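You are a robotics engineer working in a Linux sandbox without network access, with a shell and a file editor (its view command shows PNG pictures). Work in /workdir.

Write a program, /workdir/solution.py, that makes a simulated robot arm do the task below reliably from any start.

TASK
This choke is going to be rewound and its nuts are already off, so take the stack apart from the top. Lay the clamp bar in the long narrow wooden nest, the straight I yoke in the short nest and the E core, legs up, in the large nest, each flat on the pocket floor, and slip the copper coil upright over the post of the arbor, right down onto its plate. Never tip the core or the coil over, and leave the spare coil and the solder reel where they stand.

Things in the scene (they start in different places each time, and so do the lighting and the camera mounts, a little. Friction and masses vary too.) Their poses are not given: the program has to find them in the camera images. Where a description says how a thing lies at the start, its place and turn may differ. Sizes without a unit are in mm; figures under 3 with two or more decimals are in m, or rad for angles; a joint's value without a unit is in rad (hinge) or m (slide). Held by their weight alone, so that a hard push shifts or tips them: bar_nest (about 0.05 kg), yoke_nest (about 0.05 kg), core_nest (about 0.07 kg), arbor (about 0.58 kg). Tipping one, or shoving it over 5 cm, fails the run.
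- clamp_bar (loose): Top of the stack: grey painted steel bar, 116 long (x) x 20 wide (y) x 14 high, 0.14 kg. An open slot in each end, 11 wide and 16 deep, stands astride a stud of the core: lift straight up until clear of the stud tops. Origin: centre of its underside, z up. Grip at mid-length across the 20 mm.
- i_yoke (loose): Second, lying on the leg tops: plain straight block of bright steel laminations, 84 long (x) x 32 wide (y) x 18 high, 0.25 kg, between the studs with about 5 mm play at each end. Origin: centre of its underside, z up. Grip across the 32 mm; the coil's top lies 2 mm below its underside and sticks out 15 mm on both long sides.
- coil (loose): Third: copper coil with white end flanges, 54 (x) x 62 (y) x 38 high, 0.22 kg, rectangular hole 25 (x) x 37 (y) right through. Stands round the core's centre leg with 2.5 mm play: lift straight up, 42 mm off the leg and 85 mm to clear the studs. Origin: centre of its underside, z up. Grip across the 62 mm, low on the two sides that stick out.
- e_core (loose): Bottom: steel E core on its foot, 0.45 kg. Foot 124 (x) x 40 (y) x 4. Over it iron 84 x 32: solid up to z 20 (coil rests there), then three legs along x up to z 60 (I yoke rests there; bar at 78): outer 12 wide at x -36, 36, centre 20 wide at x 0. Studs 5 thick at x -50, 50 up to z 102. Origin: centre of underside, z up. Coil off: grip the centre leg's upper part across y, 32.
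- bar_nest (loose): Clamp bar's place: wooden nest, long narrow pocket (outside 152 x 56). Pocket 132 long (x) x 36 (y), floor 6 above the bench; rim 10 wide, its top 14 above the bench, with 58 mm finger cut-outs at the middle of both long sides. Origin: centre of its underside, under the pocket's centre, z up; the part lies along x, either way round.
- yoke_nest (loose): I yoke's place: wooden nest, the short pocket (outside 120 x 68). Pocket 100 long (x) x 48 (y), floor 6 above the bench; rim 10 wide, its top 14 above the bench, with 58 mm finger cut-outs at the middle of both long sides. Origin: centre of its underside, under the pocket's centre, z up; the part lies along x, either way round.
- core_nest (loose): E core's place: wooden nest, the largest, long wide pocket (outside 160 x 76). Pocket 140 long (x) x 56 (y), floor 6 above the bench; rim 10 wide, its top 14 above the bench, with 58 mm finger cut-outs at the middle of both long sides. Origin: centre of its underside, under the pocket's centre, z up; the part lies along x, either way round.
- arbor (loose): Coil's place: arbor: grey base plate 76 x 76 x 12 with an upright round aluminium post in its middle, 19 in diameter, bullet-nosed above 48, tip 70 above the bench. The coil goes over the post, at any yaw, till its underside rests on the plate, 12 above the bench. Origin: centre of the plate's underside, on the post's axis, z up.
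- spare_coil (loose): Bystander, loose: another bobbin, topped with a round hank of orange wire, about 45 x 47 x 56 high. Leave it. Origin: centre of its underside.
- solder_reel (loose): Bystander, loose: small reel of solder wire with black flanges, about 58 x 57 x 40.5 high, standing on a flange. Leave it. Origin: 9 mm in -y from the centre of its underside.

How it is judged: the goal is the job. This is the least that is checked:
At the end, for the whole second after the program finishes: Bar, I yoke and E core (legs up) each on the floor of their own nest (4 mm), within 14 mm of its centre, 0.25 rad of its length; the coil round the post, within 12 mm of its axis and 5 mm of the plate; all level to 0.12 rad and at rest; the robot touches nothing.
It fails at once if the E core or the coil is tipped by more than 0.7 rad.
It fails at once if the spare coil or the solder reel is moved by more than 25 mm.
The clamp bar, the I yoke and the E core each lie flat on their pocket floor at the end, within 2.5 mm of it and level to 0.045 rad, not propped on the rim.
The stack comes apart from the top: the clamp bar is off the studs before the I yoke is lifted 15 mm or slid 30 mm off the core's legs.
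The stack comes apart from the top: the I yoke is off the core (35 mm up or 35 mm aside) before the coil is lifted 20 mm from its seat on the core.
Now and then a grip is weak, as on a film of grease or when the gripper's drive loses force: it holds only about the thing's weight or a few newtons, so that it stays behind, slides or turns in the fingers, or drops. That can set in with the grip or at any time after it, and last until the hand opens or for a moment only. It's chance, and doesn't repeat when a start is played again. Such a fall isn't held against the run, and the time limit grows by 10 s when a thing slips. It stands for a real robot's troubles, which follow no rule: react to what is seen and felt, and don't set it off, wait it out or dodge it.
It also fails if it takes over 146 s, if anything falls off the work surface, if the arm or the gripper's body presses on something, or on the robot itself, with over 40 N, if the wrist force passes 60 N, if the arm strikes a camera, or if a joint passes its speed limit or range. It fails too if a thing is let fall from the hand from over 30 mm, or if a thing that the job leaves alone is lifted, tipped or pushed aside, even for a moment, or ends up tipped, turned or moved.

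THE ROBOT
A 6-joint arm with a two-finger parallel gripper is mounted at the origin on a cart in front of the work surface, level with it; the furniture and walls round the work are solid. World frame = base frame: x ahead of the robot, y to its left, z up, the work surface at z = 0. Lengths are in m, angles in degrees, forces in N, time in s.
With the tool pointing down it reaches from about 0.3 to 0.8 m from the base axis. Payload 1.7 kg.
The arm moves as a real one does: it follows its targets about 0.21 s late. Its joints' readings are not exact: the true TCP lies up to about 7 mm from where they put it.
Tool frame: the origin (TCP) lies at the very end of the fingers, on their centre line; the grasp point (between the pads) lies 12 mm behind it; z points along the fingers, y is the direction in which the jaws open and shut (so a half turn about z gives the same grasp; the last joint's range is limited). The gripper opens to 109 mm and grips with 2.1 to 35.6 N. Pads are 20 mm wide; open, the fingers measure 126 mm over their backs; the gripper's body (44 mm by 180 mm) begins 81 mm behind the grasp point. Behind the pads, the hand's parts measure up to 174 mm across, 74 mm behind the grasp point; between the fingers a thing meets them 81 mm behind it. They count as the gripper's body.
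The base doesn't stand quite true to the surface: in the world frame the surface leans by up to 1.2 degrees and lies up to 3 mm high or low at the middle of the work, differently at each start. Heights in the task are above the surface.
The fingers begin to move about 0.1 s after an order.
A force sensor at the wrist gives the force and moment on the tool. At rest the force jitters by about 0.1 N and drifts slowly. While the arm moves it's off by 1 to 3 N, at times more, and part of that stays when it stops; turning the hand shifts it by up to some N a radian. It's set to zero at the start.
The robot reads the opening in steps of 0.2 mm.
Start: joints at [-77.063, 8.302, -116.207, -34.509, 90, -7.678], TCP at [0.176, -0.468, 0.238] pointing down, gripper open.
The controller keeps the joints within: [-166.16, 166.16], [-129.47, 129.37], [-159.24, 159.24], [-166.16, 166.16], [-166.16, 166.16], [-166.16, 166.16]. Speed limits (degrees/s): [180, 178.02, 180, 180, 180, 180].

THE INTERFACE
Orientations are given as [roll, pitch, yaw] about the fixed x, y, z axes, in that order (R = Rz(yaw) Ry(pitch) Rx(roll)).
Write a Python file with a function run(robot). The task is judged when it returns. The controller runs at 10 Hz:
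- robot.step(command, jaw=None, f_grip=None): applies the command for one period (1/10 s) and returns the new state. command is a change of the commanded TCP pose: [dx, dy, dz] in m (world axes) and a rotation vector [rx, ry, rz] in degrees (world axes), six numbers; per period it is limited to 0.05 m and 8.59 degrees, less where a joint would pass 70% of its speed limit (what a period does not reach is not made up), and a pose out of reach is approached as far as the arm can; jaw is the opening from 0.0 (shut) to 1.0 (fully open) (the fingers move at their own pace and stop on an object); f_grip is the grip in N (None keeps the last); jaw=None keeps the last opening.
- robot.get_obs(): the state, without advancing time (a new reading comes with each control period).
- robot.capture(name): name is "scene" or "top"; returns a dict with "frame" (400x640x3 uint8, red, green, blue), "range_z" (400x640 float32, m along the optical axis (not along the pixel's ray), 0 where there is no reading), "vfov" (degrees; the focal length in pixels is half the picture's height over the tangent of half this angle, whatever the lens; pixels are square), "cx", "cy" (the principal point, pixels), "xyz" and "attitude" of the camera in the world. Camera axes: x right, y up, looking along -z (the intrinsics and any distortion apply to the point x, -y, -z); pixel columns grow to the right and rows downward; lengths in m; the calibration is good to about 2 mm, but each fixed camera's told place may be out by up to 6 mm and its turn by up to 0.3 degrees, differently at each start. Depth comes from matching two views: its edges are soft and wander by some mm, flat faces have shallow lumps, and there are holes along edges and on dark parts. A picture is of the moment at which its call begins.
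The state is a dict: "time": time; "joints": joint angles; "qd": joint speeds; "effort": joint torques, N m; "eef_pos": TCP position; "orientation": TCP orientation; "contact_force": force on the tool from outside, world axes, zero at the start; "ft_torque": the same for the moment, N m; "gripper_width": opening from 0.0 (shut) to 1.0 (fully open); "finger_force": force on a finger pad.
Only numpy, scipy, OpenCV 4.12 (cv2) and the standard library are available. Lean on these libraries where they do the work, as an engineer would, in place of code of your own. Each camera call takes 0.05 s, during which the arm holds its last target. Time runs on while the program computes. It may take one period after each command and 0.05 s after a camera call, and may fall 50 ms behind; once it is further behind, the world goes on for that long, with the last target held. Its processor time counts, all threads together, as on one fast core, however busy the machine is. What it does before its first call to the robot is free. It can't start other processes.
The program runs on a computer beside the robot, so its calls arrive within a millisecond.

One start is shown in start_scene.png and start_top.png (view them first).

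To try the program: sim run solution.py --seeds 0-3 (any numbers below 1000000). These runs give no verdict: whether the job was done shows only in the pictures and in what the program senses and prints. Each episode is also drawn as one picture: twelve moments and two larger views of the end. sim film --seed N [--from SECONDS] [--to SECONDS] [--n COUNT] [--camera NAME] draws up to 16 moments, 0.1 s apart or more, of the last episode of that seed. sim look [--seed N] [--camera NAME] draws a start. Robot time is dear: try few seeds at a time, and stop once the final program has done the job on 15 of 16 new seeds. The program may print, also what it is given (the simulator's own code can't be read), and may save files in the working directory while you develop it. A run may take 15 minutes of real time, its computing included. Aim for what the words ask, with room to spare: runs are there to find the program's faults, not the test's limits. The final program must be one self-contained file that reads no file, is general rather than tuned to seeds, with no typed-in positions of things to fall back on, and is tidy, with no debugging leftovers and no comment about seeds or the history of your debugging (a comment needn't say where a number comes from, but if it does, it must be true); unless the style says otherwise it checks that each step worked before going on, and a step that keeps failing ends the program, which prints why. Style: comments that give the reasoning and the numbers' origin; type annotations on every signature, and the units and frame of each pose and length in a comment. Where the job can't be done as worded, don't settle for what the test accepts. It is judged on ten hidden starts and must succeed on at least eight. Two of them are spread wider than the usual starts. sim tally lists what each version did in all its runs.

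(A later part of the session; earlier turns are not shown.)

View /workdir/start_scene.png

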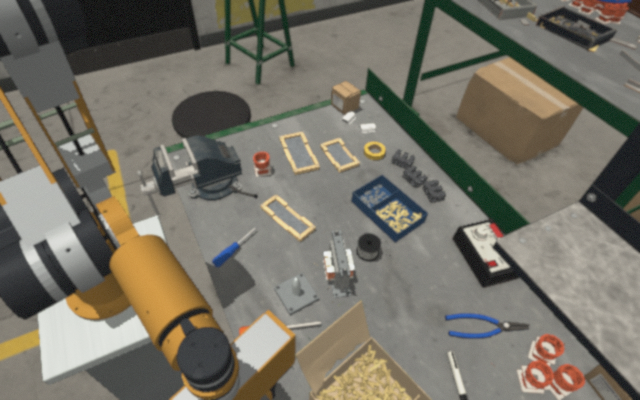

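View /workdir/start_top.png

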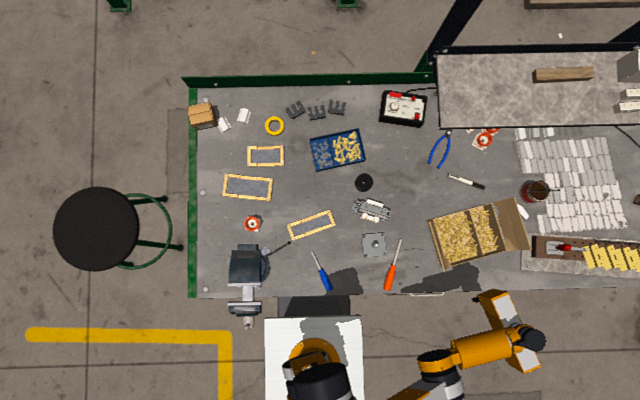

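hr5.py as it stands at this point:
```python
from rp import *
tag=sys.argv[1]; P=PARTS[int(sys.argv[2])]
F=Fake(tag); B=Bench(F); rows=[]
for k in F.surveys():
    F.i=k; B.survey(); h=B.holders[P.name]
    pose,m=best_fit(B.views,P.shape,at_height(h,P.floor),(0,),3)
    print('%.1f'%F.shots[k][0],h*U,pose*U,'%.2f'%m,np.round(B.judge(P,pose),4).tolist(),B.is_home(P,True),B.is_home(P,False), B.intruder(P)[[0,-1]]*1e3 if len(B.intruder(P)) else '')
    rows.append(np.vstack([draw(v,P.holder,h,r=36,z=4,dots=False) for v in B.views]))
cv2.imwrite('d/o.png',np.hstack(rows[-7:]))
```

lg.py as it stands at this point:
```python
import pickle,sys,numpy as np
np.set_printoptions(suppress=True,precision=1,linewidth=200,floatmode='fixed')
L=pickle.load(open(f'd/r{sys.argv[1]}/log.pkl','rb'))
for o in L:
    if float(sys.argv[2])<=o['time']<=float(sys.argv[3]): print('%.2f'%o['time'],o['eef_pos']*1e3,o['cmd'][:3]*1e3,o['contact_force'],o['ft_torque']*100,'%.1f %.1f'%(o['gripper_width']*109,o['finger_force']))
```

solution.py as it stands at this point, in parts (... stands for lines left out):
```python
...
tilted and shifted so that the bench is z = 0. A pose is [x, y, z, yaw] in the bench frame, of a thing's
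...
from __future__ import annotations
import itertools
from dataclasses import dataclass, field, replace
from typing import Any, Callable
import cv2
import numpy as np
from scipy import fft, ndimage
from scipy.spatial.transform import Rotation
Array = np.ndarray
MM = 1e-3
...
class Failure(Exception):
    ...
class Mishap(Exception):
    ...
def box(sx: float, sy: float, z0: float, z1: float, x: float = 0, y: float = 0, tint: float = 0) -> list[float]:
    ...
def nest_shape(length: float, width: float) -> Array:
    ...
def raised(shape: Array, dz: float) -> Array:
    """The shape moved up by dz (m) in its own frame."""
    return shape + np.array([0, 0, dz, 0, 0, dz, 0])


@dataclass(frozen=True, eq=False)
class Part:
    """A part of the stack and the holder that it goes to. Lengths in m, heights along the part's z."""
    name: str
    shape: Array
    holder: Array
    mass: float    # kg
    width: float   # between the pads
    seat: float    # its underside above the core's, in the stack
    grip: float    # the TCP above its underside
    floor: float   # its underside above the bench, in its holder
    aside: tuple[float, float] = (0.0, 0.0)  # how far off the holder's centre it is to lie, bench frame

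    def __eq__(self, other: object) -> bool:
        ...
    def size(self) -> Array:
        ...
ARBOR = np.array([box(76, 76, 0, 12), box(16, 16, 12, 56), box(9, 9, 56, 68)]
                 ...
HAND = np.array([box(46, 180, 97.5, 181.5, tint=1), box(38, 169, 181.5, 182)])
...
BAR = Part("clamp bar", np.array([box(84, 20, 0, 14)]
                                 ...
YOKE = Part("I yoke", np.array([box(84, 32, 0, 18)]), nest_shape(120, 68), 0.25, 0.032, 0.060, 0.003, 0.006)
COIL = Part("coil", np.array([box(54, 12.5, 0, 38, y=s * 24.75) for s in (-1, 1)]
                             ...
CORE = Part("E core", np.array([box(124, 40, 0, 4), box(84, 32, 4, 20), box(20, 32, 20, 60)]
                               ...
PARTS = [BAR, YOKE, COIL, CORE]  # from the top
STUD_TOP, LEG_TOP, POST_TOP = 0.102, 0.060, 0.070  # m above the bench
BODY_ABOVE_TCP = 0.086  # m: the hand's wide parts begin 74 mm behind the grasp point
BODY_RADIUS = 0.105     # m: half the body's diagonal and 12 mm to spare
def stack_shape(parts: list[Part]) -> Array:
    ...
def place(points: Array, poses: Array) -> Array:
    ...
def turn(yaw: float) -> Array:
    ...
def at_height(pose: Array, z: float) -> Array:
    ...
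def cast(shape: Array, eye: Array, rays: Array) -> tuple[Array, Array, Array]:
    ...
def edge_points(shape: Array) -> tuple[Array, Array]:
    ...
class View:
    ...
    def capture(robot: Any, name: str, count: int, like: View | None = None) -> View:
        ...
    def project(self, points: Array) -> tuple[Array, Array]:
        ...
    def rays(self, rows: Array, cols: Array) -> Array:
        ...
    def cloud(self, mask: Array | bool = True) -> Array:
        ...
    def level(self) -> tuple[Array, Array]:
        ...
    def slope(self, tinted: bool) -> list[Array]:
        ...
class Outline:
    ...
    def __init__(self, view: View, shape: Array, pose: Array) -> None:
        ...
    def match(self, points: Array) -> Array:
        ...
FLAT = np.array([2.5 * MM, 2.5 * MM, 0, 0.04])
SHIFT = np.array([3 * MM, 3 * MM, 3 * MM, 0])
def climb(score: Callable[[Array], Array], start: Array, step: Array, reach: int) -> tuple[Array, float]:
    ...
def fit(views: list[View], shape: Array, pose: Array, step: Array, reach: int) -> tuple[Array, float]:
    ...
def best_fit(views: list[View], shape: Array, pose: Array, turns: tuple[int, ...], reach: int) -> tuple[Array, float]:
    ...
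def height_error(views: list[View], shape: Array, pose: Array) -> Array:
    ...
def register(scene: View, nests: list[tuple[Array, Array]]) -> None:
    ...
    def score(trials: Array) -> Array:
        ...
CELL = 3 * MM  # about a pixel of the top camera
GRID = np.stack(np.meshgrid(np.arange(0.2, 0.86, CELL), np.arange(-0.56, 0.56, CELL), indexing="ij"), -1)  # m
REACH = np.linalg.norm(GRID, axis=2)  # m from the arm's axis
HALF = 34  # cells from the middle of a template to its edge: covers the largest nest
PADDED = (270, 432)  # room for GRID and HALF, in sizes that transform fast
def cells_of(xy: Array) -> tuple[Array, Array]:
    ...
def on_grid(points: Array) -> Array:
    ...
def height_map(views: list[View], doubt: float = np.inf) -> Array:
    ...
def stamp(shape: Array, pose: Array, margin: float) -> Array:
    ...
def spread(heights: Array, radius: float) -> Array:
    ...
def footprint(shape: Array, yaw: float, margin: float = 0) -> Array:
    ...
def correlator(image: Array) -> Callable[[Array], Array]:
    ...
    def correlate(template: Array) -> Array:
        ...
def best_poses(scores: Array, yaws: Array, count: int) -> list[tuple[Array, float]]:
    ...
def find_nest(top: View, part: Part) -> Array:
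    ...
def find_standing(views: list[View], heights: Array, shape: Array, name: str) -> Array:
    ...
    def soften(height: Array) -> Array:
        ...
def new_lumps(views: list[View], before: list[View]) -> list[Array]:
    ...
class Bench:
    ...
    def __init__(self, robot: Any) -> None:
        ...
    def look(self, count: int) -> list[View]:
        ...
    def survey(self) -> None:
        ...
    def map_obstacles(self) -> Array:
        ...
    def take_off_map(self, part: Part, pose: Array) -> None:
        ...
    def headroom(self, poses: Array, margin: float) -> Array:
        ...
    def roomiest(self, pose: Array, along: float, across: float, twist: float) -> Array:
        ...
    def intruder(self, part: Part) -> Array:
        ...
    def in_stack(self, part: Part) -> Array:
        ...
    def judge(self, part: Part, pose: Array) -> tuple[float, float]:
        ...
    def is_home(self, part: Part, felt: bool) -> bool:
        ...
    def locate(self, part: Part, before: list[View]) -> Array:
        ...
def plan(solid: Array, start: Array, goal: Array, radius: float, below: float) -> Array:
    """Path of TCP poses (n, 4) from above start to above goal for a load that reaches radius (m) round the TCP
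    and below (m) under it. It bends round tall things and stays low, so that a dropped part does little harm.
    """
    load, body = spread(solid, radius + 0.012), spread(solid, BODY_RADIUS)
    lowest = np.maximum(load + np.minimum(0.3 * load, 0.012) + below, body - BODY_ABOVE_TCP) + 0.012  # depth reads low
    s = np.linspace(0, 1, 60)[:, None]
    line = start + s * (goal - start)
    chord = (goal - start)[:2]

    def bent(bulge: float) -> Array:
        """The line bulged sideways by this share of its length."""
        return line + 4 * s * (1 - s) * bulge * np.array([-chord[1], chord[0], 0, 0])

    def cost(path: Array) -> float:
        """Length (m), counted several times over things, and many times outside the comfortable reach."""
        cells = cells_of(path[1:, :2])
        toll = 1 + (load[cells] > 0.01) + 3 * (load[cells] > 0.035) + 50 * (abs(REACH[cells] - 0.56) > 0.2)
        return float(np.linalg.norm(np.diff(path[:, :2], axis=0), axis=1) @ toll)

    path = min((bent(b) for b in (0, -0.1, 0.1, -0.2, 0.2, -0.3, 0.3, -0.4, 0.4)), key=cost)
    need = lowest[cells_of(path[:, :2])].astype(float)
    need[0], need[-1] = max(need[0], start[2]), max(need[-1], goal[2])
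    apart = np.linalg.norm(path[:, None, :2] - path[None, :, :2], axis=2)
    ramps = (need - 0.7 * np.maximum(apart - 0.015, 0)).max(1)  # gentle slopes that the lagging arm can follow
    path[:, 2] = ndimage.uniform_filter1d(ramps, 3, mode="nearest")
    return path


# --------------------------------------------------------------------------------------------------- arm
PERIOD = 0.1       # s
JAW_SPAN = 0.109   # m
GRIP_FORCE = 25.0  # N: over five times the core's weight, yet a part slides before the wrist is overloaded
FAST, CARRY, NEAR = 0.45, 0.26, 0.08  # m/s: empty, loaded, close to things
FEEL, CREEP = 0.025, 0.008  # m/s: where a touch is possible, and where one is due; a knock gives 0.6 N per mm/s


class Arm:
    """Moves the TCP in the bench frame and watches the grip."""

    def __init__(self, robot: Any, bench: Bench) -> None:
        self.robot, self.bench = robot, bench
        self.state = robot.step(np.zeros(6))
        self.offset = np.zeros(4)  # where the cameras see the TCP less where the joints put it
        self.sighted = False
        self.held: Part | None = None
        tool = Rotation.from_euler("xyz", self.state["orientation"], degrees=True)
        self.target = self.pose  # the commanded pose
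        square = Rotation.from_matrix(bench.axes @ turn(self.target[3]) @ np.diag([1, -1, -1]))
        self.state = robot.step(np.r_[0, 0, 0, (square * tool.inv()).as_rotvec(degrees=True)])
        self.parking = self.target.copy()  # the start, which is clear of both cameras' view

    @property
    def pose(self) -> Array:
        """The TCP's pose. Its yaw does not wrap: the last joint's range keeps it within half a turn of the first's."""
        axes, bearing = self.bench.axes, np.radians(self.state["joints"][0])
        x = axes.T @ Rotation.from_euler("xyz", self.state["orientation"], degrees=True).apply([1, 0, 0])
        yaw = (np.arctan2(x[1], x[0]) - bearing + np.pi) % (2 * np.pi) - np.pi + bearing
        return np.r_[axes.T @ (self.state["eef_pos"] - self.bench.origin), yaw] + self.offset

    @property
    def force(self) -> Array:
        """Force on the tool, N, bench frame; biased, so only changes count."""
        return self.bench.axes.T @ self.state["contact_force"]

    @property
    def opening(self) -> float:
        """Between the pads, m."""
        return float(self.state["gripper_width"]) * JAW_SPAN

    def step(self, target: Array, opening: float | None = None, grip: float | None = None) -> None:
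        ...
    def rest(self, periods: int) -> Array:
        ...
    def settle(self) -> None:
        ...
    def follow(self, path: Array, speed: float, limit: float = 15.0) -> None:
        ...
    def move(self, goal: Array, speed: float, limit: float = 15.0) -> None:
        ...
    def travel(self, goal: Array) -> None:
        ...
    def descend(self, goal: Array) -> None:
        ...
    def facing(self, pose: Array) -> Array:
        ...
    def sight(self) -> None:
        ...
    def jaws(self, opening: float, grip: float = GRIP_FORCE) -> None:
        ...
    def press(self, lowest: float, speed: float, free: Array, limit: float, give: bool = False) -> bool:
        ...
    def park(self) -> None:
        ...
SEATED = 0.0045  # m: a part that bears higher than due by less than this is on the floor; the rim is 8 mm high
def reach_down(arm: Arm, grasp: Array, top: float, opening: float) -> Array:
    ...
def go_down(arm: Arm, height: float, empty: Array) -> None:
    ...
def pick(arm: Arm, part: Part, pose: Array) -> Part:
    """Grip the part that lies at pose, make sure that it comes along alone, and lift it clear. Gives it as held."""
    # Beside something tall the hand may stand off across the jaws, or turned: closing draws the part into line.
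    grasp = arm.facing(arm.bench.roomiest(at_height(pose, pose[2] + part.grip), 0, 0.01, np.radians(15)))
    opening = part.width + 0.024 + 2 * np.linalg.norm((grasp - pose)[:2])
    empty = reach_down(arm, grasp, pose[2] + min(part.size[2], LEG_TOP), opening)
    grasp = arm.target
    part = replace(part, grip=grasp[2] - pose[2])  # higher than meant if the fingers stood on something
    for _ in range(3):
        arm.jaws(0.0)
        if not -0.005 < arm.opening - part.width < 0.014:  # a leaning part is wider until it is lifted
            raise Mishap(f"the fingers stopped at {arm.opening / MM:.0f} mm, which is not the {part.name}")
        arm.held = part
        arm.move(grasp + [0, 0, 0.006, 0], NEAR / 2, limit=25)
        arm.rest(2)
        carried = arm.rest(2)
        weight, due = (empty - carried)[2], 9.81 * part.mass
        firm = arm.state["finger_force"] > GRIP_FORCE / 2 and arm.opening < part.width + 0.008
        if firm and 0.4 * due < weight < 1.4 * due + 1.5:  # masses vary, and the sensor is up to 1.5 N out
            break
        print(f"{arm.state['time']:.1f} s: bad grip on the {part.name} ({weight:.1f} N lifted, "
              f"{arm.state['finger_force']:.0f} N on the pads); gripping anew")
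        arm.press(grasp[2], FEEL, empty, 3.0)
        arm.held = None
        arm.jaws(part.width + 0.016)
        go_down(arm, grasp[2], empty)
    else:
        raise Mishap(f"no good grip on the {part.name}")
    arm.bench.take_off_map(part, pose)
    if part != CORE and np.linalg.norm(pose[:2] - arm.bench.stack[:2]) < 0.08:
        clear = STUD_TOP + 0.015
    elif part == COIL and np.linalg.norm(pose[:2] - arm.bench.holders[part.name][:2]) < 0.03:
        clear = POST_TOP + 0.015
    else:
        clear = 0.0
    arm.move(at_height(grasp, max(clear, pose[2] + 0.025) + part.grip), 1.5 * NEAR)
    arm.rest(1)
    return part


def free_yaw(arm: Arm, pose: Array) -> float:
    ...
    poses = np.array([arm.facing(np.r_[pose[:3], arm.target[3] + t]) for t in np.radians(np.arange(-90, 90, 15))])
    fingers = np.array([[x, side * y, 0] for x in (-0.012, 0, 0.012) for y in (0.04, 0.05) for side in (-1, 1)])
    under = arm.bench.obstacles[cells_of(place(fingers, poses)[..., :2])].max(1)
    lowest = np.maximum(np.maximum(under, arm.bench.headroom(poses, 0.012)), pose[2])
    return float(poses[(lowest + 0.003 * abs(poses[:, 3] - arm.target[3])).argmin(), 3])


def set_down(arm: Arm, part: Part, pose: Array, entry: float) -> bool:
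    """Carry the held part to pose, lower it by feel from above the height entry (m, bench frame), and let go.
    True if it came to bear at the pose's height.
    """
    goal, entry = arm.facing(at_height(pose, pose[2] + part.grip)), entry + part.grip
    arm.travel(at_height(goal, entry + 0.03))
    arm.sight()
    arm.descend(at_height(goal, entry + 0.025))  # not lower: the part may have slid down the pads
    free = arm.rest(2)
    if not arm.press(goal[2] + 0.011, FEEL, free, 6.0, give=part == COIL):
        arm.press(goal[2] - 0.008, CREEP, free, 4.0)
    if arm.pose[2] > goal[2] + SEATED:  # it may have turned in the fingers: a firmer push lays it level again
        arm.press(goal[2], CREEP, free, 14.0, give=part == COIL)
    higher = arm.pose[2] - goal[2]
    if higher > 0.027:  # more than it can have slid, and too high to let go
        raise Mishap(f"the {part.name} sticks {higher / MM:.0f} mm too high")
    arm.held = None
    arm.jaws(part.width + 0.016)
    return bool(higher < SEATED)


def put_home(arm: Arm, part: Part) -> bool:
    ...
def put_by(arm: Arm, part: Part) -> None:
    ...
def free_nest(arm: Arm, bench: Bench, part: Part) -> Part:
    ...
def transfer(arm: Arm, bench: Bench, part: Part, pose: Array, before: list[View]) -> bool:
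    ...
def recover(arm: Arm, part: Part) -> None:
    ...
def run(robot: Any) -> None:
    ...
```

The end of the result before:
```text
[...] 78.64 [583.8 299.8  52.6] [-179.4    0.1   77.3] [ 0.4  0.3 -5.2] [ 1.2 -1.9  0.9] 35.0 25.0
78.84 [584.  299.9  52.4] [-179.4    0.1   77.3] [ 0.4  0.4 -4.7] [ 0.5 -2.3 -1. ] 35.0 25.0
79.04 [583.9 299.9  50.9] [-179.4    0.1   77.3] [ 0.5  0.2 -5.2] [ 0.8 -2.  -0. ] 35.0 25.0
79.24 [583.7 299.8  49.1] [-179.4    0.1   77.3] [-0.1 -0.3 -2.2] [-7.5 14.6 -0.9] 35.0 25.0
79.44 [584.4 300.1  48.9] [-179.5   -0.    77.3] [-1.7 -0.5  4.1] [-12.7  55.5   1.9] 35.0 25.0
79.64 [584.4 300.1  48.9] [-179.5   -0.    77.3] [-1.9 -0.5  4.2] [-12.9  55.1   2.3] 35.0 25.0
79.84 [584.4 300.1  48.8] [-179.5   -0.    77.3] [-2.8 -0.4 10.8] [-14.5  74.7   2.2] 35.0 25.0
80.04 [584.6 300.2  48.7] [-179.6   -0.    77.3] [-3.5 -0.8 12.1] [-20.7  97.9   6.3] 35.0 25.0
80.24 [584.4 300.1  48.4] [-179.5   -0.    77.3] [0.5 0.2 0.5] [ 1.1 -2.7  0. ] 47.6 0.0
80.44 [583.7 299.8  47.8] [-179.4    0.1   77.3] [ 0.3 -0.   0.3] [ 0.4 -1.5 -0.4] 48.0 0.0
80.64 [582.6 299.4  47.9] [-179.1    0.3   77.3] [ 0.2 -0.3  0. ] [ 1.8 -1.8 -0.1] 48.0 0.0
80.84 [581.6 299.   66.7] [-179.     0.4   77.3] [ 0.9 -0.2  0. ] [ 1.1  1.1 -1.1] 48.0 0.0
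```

```bash
cd /workdir && python3 - <<'E'
import pickle,glob,numpy as np
np.set_printoptions(suppress=True,precision=2,linewidth=200)
for f in glob.glob('d/r*/log.pkl'):
    L=pickle.load(open(f,'rb'))
    for i in range(8,len(L)-2):
        if L[i]['finger_force']>15 and L[i-1]['finger_force']<15 and abs(L[i]['cmd']).max()==0:
            F=L[i+1]['contact_force']-L[i-4]['contact_force']; T=L[i+1]['ft_torque']-L[i-4]['ft_torque']
            if np.hypot(*F[:2])>1.5: print(f[3:8],'%.1f'%L[i]['time'],F,T,'L=%.3f'%((T[0]*F[1]-T[1]*F[0])/(F[0]**2+F[1]**2)))
E
```

```text
86229 43.5 [ 2.01  0.24 -1.8 ] [-0.01 -0.39 -0.02] L=0.192
86229 49.1 [1.53 0.37 0.56] [ 0.09 -0.33 -0.02] L=0.216
73576 122.5 [13.8  -4.9  -0.41] [-0.96 -2.79 -0.09] L=0.201
55877 115.3 [ 5.51 -0.78 19.41] [-0.08 -0.96 -0.01] L=0.174
55877 128.2 [ 2.02 -0.38  4.5 ] [-0.08 -0.41  0.  ] L=0.204
55877 140.7 [-2.44 -0.46  7.31] [0.   0.5  0.01] L=0.196
```

```bash
cd /workdir && cat > e3.py <<'E'
exec(open('ed.py').read())
rep('''is to lie, bench frame
''','''is to lie, bench frame
    twist: float = 0.0  # rad: the hand's yaw less the part's, before the jaws closed on it
''')
rep('''JAW_SPAN = 0.109   # m
''','''JAW_SPAN = 0.109   # m
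SENSOR = 0.205     # m from the TCP up to the wrist sensor: moment over force of sideways pushes on the pads
''')
rep('''    @property
    def opening(self)''','''    @property
    def moment(self) -> Array:
        """Moment on the tool about the wrist sensor, N m, bench frame; biased like the force."""
        return self.bench.axes.T @ self.state["ft_torque"]

    @property
    def opening(self)''')
rep('''    # Beside something tall the hand may stand off across the jaws, or turned: closing draws the part into line.
    grasp = arm.facing(arm.bench.roomiest(at_height(pose, pose[2] + part.grip), 0, 0.01, np.radians(15)))
''','''    # Beside something tall the hand may stand turned, or off across the jaws: closing draws the part to the middle.
    grasp = arm.bench.roomiest(at_height(pose, pose[2] + part.grip), 0, 0.01, np.radians(15))
    grasp, twist = arm.facing(grasp), grasp[3] - pose[3]
''')
rep('''    part = replace(part, grip=grasp[2] - pose[2])  # higher than meant if the fingers stood on something
''','''    part = replace(part, grip=grasp[2] - pose[2], twist=twist)  # higher than meant if the fingers stood on something
''')
rep('''def set_down(''','''def edge_off(arm: Arm, part: Part, floor: float, free: Array, free_moment: Array) -> None:
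    """While the held part bears on one long side, at about the rim's height, shift it off that side and lower it.

    floor: the TCP's height (m, bench frame) with the part down; free, free_moment: the readings with it in the air.
    """
    across = turn(arm.target[3])[:, 1]
    for shift in (3 * MM, 2 * MM, MM):
        arm.rest(1)
        push, moment = arm.force - free, arm.moment - free_moment
        if not SEATED < arm.pose[2] - floor < 0.014 or push[2] < 3:
            return
        contact = (np.cross([0, 0, 1], moment) - (SENSOR + part.grip) * push) / push[2]  # solves moment = r x push
        if abs(contact @ across) < 0.6 * part.size[1]:
            return
        arm.move(at_height(arm.target, arm.pose[2] + 2 * MM), NEAR, limit=40)
        arm.rest(2)
        arm.move(arm.target - np.r_[np.sign(contact @ across) * shift * across, 0], NEAR)
        arm.press(floor - 0.008, CREEP, free, 4.0)


def set_down(''')
rep('''    goal, entry = arm.facing(at_height(pose, pose[2] + part.grip)), entry + part.grip
''','''    # Friction may keep a part that was gripped askew from turning square; it then reads 18 mm wider per radian.
    skew = np.sign(part.twist) * np.clip((arm.opening - part.width) / 0.018, 0, abs(part.twist))
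    goal, entry = arm.facing(pose + [0, 0, part.grip, skew]), entry + part.grip
''')
rep('''    free = arm.rest(2)
    if not arm.press(goal[2] + 0.011''','''    free, free_moment = arm.rest(2), arm.moment
    if not arm.press(goal[2] + 0.011''')
rep('''14.0, give=part == COIL)
''','''14.0, give=part == COIL)
        if part != COIL:
            edge_off(arm, part, goal[2], free, free_moment)
''')
save()
E
python3 e3.py; python3 - <<'E'
import numpy as np
r=np.array([-.017,.005,-.2145]); F=np.array([-2.8,3.1,16.5]); T=np.cross(r,F)
print(T,(np.cross([0,0,1],T)-.2145*F)/F[2])
E
awk 'length>120' solution.py; cat solution.py wrap.txt > dev.py && sim run dev.py --seeds 8,2002,1001 2>&1 | tail -60
```

```text
[ 0.74745  0.8811  -0.0387 ] [-0.017   0.005  -0.2145]
seed 8: ran (137.29 s, 3.79 s of it while the program computed)
  peaks (forces smoothed over 0.04 s; joint_speed as a share of its limit): {'wrist_N': 18.44, 'joint_speed': 0.44}
  printed:
    21.7 s: the clamp bar is in its place
    21.7 s: something lies in the nest of the I yoke; sliding the nest clear
    Stopped: the I yoke is not in its place after five tries
    tag 73576
seed 2002: ran (88.26 s, 2.96 s of it while the program computed)
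  peaks (forces smoothed over 0.04 s; joint_speed as a share of its limit): {'wrist_N': 7.58, 'joint_speed': 0.45}
  printed:
    21.4 s: the clamp bar is in its place
    42.4 s: the I yoke is in its place
    63.1 s: the coil is in its place
    86.4 s: the E core is in its place
    All four parts are in their places.
    tag 39374
seed 1001: ran (89.51 s, 2.81 s of it while the program computed)
  peaks (forces smoothed over 0.04 s; joint_speed as a share of its limit): {'wrist_N': 8.0, 'joint_speed': 0.49}
  printed:
    20.4 s: the clamp bar is in its place
    41.8 s: the I yoke is in its place
    66.6 s: the coil is in its place
    87.8 s: the E core is in its place
    All four parts are in their places.
    tag 29651
seed 8 drawn, picture: /workdir/pics/film_67_8.png
seed 1001 drawn, picture: /workdir/pics/film_67_1001.png
seed 2002 drawn, picture: /workdir/pics/film_67_2002.png
3 run
```

```bash
cd /workdir && python3 hr5.py 73576 1; python3 lg.py 73576 37 39.5;echo; python3 lg.py 73576 47.3 53
```

View /workdir/d/o.png

```text
21.7 [ 365.2 -295.2    0.    81.2] [ 360.5 -296.7    6.    82.4] 0.12 [0.0143, -0.0175] False False [[  1. -29.]
 [ 18.  45.]]
33.4 [ 407.6 -302.8    0.    82.4] [ 407.9 -300.9    6.    85.7] 0.13 [0.0276, -0.0171] False False [[ 3. 15.]
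 [12. 45.]]
52.7 [ 408.3 -302.8    0.    82.4] [ 408.7 -305.6    6.    81.4] 0.30 [0.7149, 0.0054] False False [[ 3. 14.]
 [12. 45.]]
75.6 [ 407.8 -302.6    0.    82.6] [ 410.4 -305.6    6.    85.7] 0.25 [0.5922, 0.0062] False False [[ 4. 23.]
 [12. 45.]]
95.2 [ 407.8 -302.6    0.    82.6] [ 405.6 -302.9    6.    83.4] 0.26 [0.6096, 0.006] False False [[ 4. 19.]
 [12. 45.]]
115.5 [ 407.8 -302.6    0.    82.6] [ 405.9 -302.8    6.    81. ] 0.30 [0.6221, 0.0058] False False [[ 2. 17.]
 [12. 45.]]
135.5 [ 407.9 -302.8    0.    82.4] [ 406.8 -304.7    6.    80.7] 0.30 [0.6837, 0.0052] False False [[ 2. 14.]
 [12. 45.]]
37.08 [ 553.8 -284.3   98.8] [0.0 0.0 0.0] [ 0.7 -0.2 -0.3] [ 0.6 -1.4 -1.4] 55.9 0.0
37.17 [ 553.8 -284.3   95.5] [0.0 0.0 0.0] [ 0.9 -0.3 -0.1] [ 1.5 -1.4 -2.0] 55.9 0.0
37.27 [ 554.2 -284.5   95.0] [0.0 0.0 0.0] [ 0.8 -0.3 -0.1] [ 0.5 -1.0 -0.5] 55.9 0.0
37.38 [ 554.3 -284.7   95.1] [0.0 0.0 0.0] [ 0.7 -0.2 -0.1] [ 1.9  0.1 -1.6] 55.9 0.0
37.48 [ 554.3 -284.6   94.9] [0.0 0.0 0.0] [ 0.6 -0.3 -0.0] [ 0.7 -1.1 -2.1] 55.9 0.0
37.58 [ 554.2 -284.6   94.6] [-0.0 -0.0 -2.5] [ 0.7 -0.4  0.1] [ 1.0 -0.9 -1.2] 55.9 0.0
37.67 [ 554.3 -284.6   93.7] [-0.0 -0.0 -2.5] [0.4 0.1 0.3] [ 0.4 -0.8 -1.3] 55.9 0.0
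37.77 [ 554.2 -284.6   91.5] [-0.0 -0.0 -2.5] [ 0.3 -0.1  0.0] [ 0.3 -0.4 -1.0] 55.9 0.0
37.88 [ 554.0 -284.5   88.9] [-0.0 -0.0 -2.5] [ 0.7 -0.4  0.1] [ 0.4 -0.4 -0.6] 55.9 0.0
37.98 [ 554.0 -284.4   86.4] [-0.0 -0.0 -2.5] [ 0.5  0.0 -0.2] [ 0.9 -0.1 -0.9] 55.9 0.0
38.08 [ 554.0 -284.4   84.0] [-0.0 -0.0 -2.5] [0.7 0.0 0.4] [ 0.4 -0.8 -1.7] 55.9 0.0
38.17 [ 554.0 -284.4   81.5] [-0.0 -0.0 -2.5] [ 1.0 -0.3 -0.2] [ 1.2 -0.2 -2.0] 55.9 0.0
38.27 [ 554.0 -284.4   79.1] [-0.0 -0.0 -1.0] [ 0.7 -0.3  0.2] [ 0.9 -0.7 -0.2] 55.9 0.0
38.38 [ 553.9 -284.3   77.0] [0.0 0.0 0.0] [ 0.8 -0.0  0.2] [ 1.4 -0.5 -0.6] 55.9 0.0
38.48 [ 553.9 -284.3   76.0] [0.0 0.0 0.0] [ 0.6 -0.1  0.1] [ 0.9 -0.9 -1.8] 55.9 0.0
38.58 [ 554.0 -284.3   75.8] [0.0 0.0 0.0] [ 0.9 -0.3 -0.1] [-0.2 -0.3 -1.0] 55.9 0.0
38.67 [ 554.1 -284.4   75.9] [0.0 0.0 0.0] [ 0.7 -0.4  0.2] [ 0.3  0.1 -1.8] 55.9 0.0
38.77 [ 554.1 -284.4   75.8] [0.0 0.0 0.0] [ 0.8 -0.1  0.2] [ 1.3 -0.5 -1.1] 55.9 0.0
38.88 [ 554.0 -284.4   75.7] [0.0 0.0 0.0] [ 0.8 -0.3 -0.1] [ 1.2 -0.6 -1.6] 46.2 0.0
38.98 [ 554.0 -284.5   75.7] [0.0 0.0 0.0] [-2.4 -3.3  0.7] [-34.2  34.2   0.4] 31.7 25.2
39.08 [ 554.1 -284.4   75.7] [0.0 0.0 0.0] [0.9 0.0 0.5] [ 3.1 -2.3 -1.6] 31.7 25.0
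39.17 [ 554.1 -284.4   75.7] [0.0 0.0 1.6] [1.0 0.1 0.4] [ 2.1 -5.1 -2.6] 31.7 15.0
39.27 [ 554.1 -284.3   75.7] [0.0 0.0 2.9] [1.0 0.2 0.5] [ 3.8 -4.3 -2.1] 31.9 13.6
39.38 [ 554.0 -284.4   75.7] [0.0 0.0 1.6] [ 0.8 -0.1 -1.1] [ 1.0 -1.9 -2.2] 31.9 13.5
39.48 [ 553.5 -284.0   76.7] [0.0 0.0 0.0] [ 1.4 -0.2 -1.5] [ 2.7 -5.0 -2.6] 31.7 13.5

47.38 [ 412.9 -300.8   35.1] [0.0 0.0 0.0] [-0.6  1.0 -2.4] [ 1.4 -1.0  1.9] 31.3 25.0
47.48 [ 412.8 -300.7   33.6] [0.0 0.0 0.0] [-0.9  0.7 -0.4] [5.8 8.4 2.3] 31.3 25.0
47.58 [ 413.0 -300.9   33.5] [0.0 0.0 0.0] [-1.1  1.3  0.2] [12.5 13.5  0.7] 31.3 25.0
47.67 [ 413.1 -300.9   33.5] [-0.0 -0.0 -0.8] [-1.3  1.4  0.8] [14.7 16.6  1.7] 31.3 25.0
47.77 [ 413.2 -301.0   33.3] [-0.0 -0.0 -0.8] [-1.7  1.6  3.1] [19.8 29.2  0.1] 31.3 25.0
47.88 [ 413.3 -301.2   33.0] [0.0 0.0 2.2] [-2.4  2.3  7.4] [31.0 56.2  1.8] 31.3 25.0
47.98 [ 413.3 -301.2   32.9] [-0.0 -0.0 -0.8] [-2.3  2.0  7.1] [29.4 53.1  1.0] 31.3 25.0
48.08 [ 413.3 -301.2   32.9] [-0.0 -0.0 -0.8] [-2.4  2.3  6.8] [28.6 52.5  1.3] 31.3 25.0
48.17 [ 413.3 -301.2   32.9] [-0.0 -0.0 -0.8] [-2.1  2.3  6.9] [29.1 52.8  0.9] 31.3 25.0
48.27 [ 413.4 -301.2   32.9] [-0.0 -0.0 -0.8] [-2.1  2.3  7.8] [33.8 49.4  0.3] 31.3 25.0
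48.38 [ 413.6 -301.5   32.6] [-0.0 -0.0 -0.8] [-3.2  3.1 12.0] [54.4 82.6 -0.9] 31.3 25.0
48.48 [ 413.8 -301.7   32.3] [0.0 0.0 3.3] [-2.9  3.1 14.0] [55.9 73.3 -1.7] 31.3 25.0
48.58 [ 413.9 -301.7   32.3] [0.0 0.0 0.0] [-1.9  2.9 12.6] [45.2 55.1  0.0] 31.3 25.0
48.67 [ 413.9 -301.7   32.3] [0.0 0.0 1.7] [-1.9  2.5 12.4] [43.9 51.1 -0.5] 31.3 25.0
48.77 [ 414.0 -301.6   32.8] [0.0 0.0 0.0] [0.7 1.2 5.0] [ 13.2 -14.9  -0.2] 31.3 25.0
48.88 [ 413.7 -301.4   33.1] [0.0 0.0 0.0] [0.3 0.2 3.4] [-14.0 -13.9   2.3] 31.3 25.0
48.98 [ 413.2 -300.9   33.3] [ 1.5 -0.2 -0.0] [0.1 0.2 1.6] [ -9.8 -10.3   2.9] 31.3 25.0
49.08 [ 412.8 -300.6   33.4] [ 1.5 -0.2 -0.0] [0.1 0.1 2.1] [-10.6  -9.6   2.0] 31.3 25.0
49.17 [ 413.0 -300.7   33.3] [-0.0 -0.0 -1.0] [-1.1  1.7  1.3] [18.7 18.3  1.5] 31.3 25.0
49.27 [ 413.9 -301.5   33.7] [0.0 0.0 0.0] [-0.8  1.1 -2.0] [ 1.9 -0.1  1.4] 31.3 25.0
49.38 [ 414.7 -302.0   34.2] [0.0 0.0 0.0] [-0.7  1.0 -2.2] [ 0.3 -2.3  1.9] 31.3 25.0
49.48 [ 415.6 -302.1   34.7] [0.0 0.0 0.0] [-0.2  1.2 -0.0] [ 0.5 -2.3  2.0] 41.1 0.0
49.58 [ 416.1 -301.9   34.8] [0.0 0.0 0.0] [-0.5  1.1 -0.0] [ 0.9 -0.7  2.1] 47.2 0.0
49.67 [ 416.3 -301.7   34.8] [0.0 0.0 0.0] [-0.4  1.1 -0.0] [0.4 0.4 1.8] 47.8 0.0
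49.77 [ 416.4 -301.7   34.9] [0.0 0.0 0.0] [-0.4  1.2  0.0] [ 0.4 -0.7  3.0] 48.0 0.0
49.88 [ 416.4 -301.6   34.9] [0.0 0.0 4.7] [-0.6  1.1  0.1] [ 0.1 -1.0  2.6] 48.0 0.0
49.98 [ 415.6 -300.8   34.1] [ 0.1  0.0 12.8] [-0.9  1.1 -0.4] [ 1.3 -1.8  2.0] 48.0 0.0
50.08 [ 414.7 -300.0   38.4] [ 0.2  0.0 18.9] [ 0.6  0.6 -1.2] [ 0.9 -0.8  1.9] 48.0 0.0
50.17 [ 415.1 -300.1   51.3] [ 0.2  0.0 22.9] [-0.7  0.9  0.1] [-0.9 -0.4  1.7] 48.0 0.0
50.27 [ 415.8 -300.6   69.6] [ 0.2  0.0 24.9] [-0.3  1.3 -0.3] [ 1.0 -1.0  1.8] 48.0 0.0
50.38 [ 416.6 -301.1   91.6] [ 0.2  0.0 24.9] [-0.6  0.9  0.9] [ 0.7 -0.9  1.7] 48.0 0.0
50.48 [ 417.3 -301.5  115.7] [ 0.2  0.0 22.9] [0.3 0.4 0.3] [ 1.0 -1.6  2.6] 48.0 0.0
50.58 [ 417.9 -301.8  139.9] [ 0.2  0.0 18.9] [-0.8  1.8 -0.3] [ 0.5 -0.0  0.9] 48.0 0.0
50.67 [ 418.3 -301.9  162.1] [ 0.1  0.0 12.8] [-0.8  0.7 -0.0] [ 1.4 -0.1  1.9] 48.0 0.0
50.77 [ 418.5 -301.8  180.4] [0.0 0.0 4.7] [-0.5  1.6  0.5] [ 0.6 -0.5  1.3] 48.0 0.0
50.88 [ 418.5 -301.7  192.6] [0.0 0.0 0.0] [-0.1  0.9  0.7] [ 1.1 -1.0  1.5] 48.0 0.0
50.98 [ 418.1 -301.3  198.4] [-4.9  1.3  0.0] [-0.5  0.9  0.1] [-0.2 -1.4  2.3] 48.0 0.0
51.08 [ 417.1 -300.4  200.8] [-14.0   3.5   0.1] [-0.1  0.4 -0.1] [-0.2 -4.4  1.3] 48.0 0.0
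51.17 [ 410.6 -298.0  201.9] [-21.8   4.4   0.2] [ 0.5  0.3 -0.6] [ 0.4 -6.9  2.0] 48.0 0.0
51.27 [ 394.6 -293.6  200.4] [-28.2   3.4  -0.7] [ 0.6  1.5 -0.9] [ 0.3 -4.2  1.8] 48.0 0.0
51.38 [ 373.9 -290.9  200.8] [-28.7   0.1 -17.1] [ 0.3  0.4 -0.3] [ 2.1 -3.8  0.6] 48.0 0.0
51.48 [ 349.3 -290.1  196.2] [-30.3  -4.5 -20.8] [0.3 0.7 1.9] [ 1.5 -2.4  1.0] 48.0 0.0
51.58 [ 321.7 -291.9  182.2] [-31.2 -11.7 -19.0] [-0.4  0.6  0.3] [ 3.8 -3.5  0.6] 48.0 0.0
51.67 [ 292.2 -298.2  166.0] [-31.1 -23.3   0.4] [-1.1  2.9  0.4] [ 5.4 -1.6  1.3] 48.0 0.0
51.77 [ 261.4 -310.4  153.4] [-19.8 -26.2  20.0] [-0.8  0.8 -2.9] [4.1 1.5 1.8] 48.0 0.0
51.88 [ 235.0 -329.6  153.8] [-13.2 -27.4  21.1] [-0.0  1.5 -0.4] [1.0 2.2 0.1] 48.0 0.0
51.98 [ 214.8 -352.6  165.2] [ -8.4 -26.3  19.4] [-1.3  0.6 -1.2] [ 2.6  3.9 -0.1] 48.0 0.0
52.08 [ 201.3 -379.5  184.1] [ -5.0 -23.0  16.6] [-0.6  0.6  0.3] [-1.1  0.3  0.2] 48.0 0.0
52.17 [ 191.7 -404.6  202.6] [ -2.8 -18.4  12.3] [-0.5  0.6 -0.7] [-2.0  1.5  0.7] 48.0 0.0
52.27 [ 185.4 -426.8  220.5] [ -1.6 -13.7   3.6] [-0.3  0.1  1.3] [-2.1  1.3 -0.8] 48.0 0.0
52.38 [ 181.5 -444.7  232.1] [-0.5 -5.1  0.1] [-0.1  0.4  0.7] [-3.1  0.4 -0.1] 48.0 0.0
52.48 [ 179.1 -456.4  236.8] [0.0 0.0 0.0] [0.7 0.5 0.6] [-3.2 -0.7 -0.6] 48.0 0.0
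52.58 [ 177.8 -462.3  238.0] [0.0 0.0 0.0] [0.2 0.2 0.2] [-1.5 -0.4 -0.5] 48.0 0.0
52.67 [ 177.1 -465.0  238.2] [0.0 0.0 0.0] [ 0.2  0.2 -0.1] [-0.4  0.2  0.1] 48.0 0.0
```

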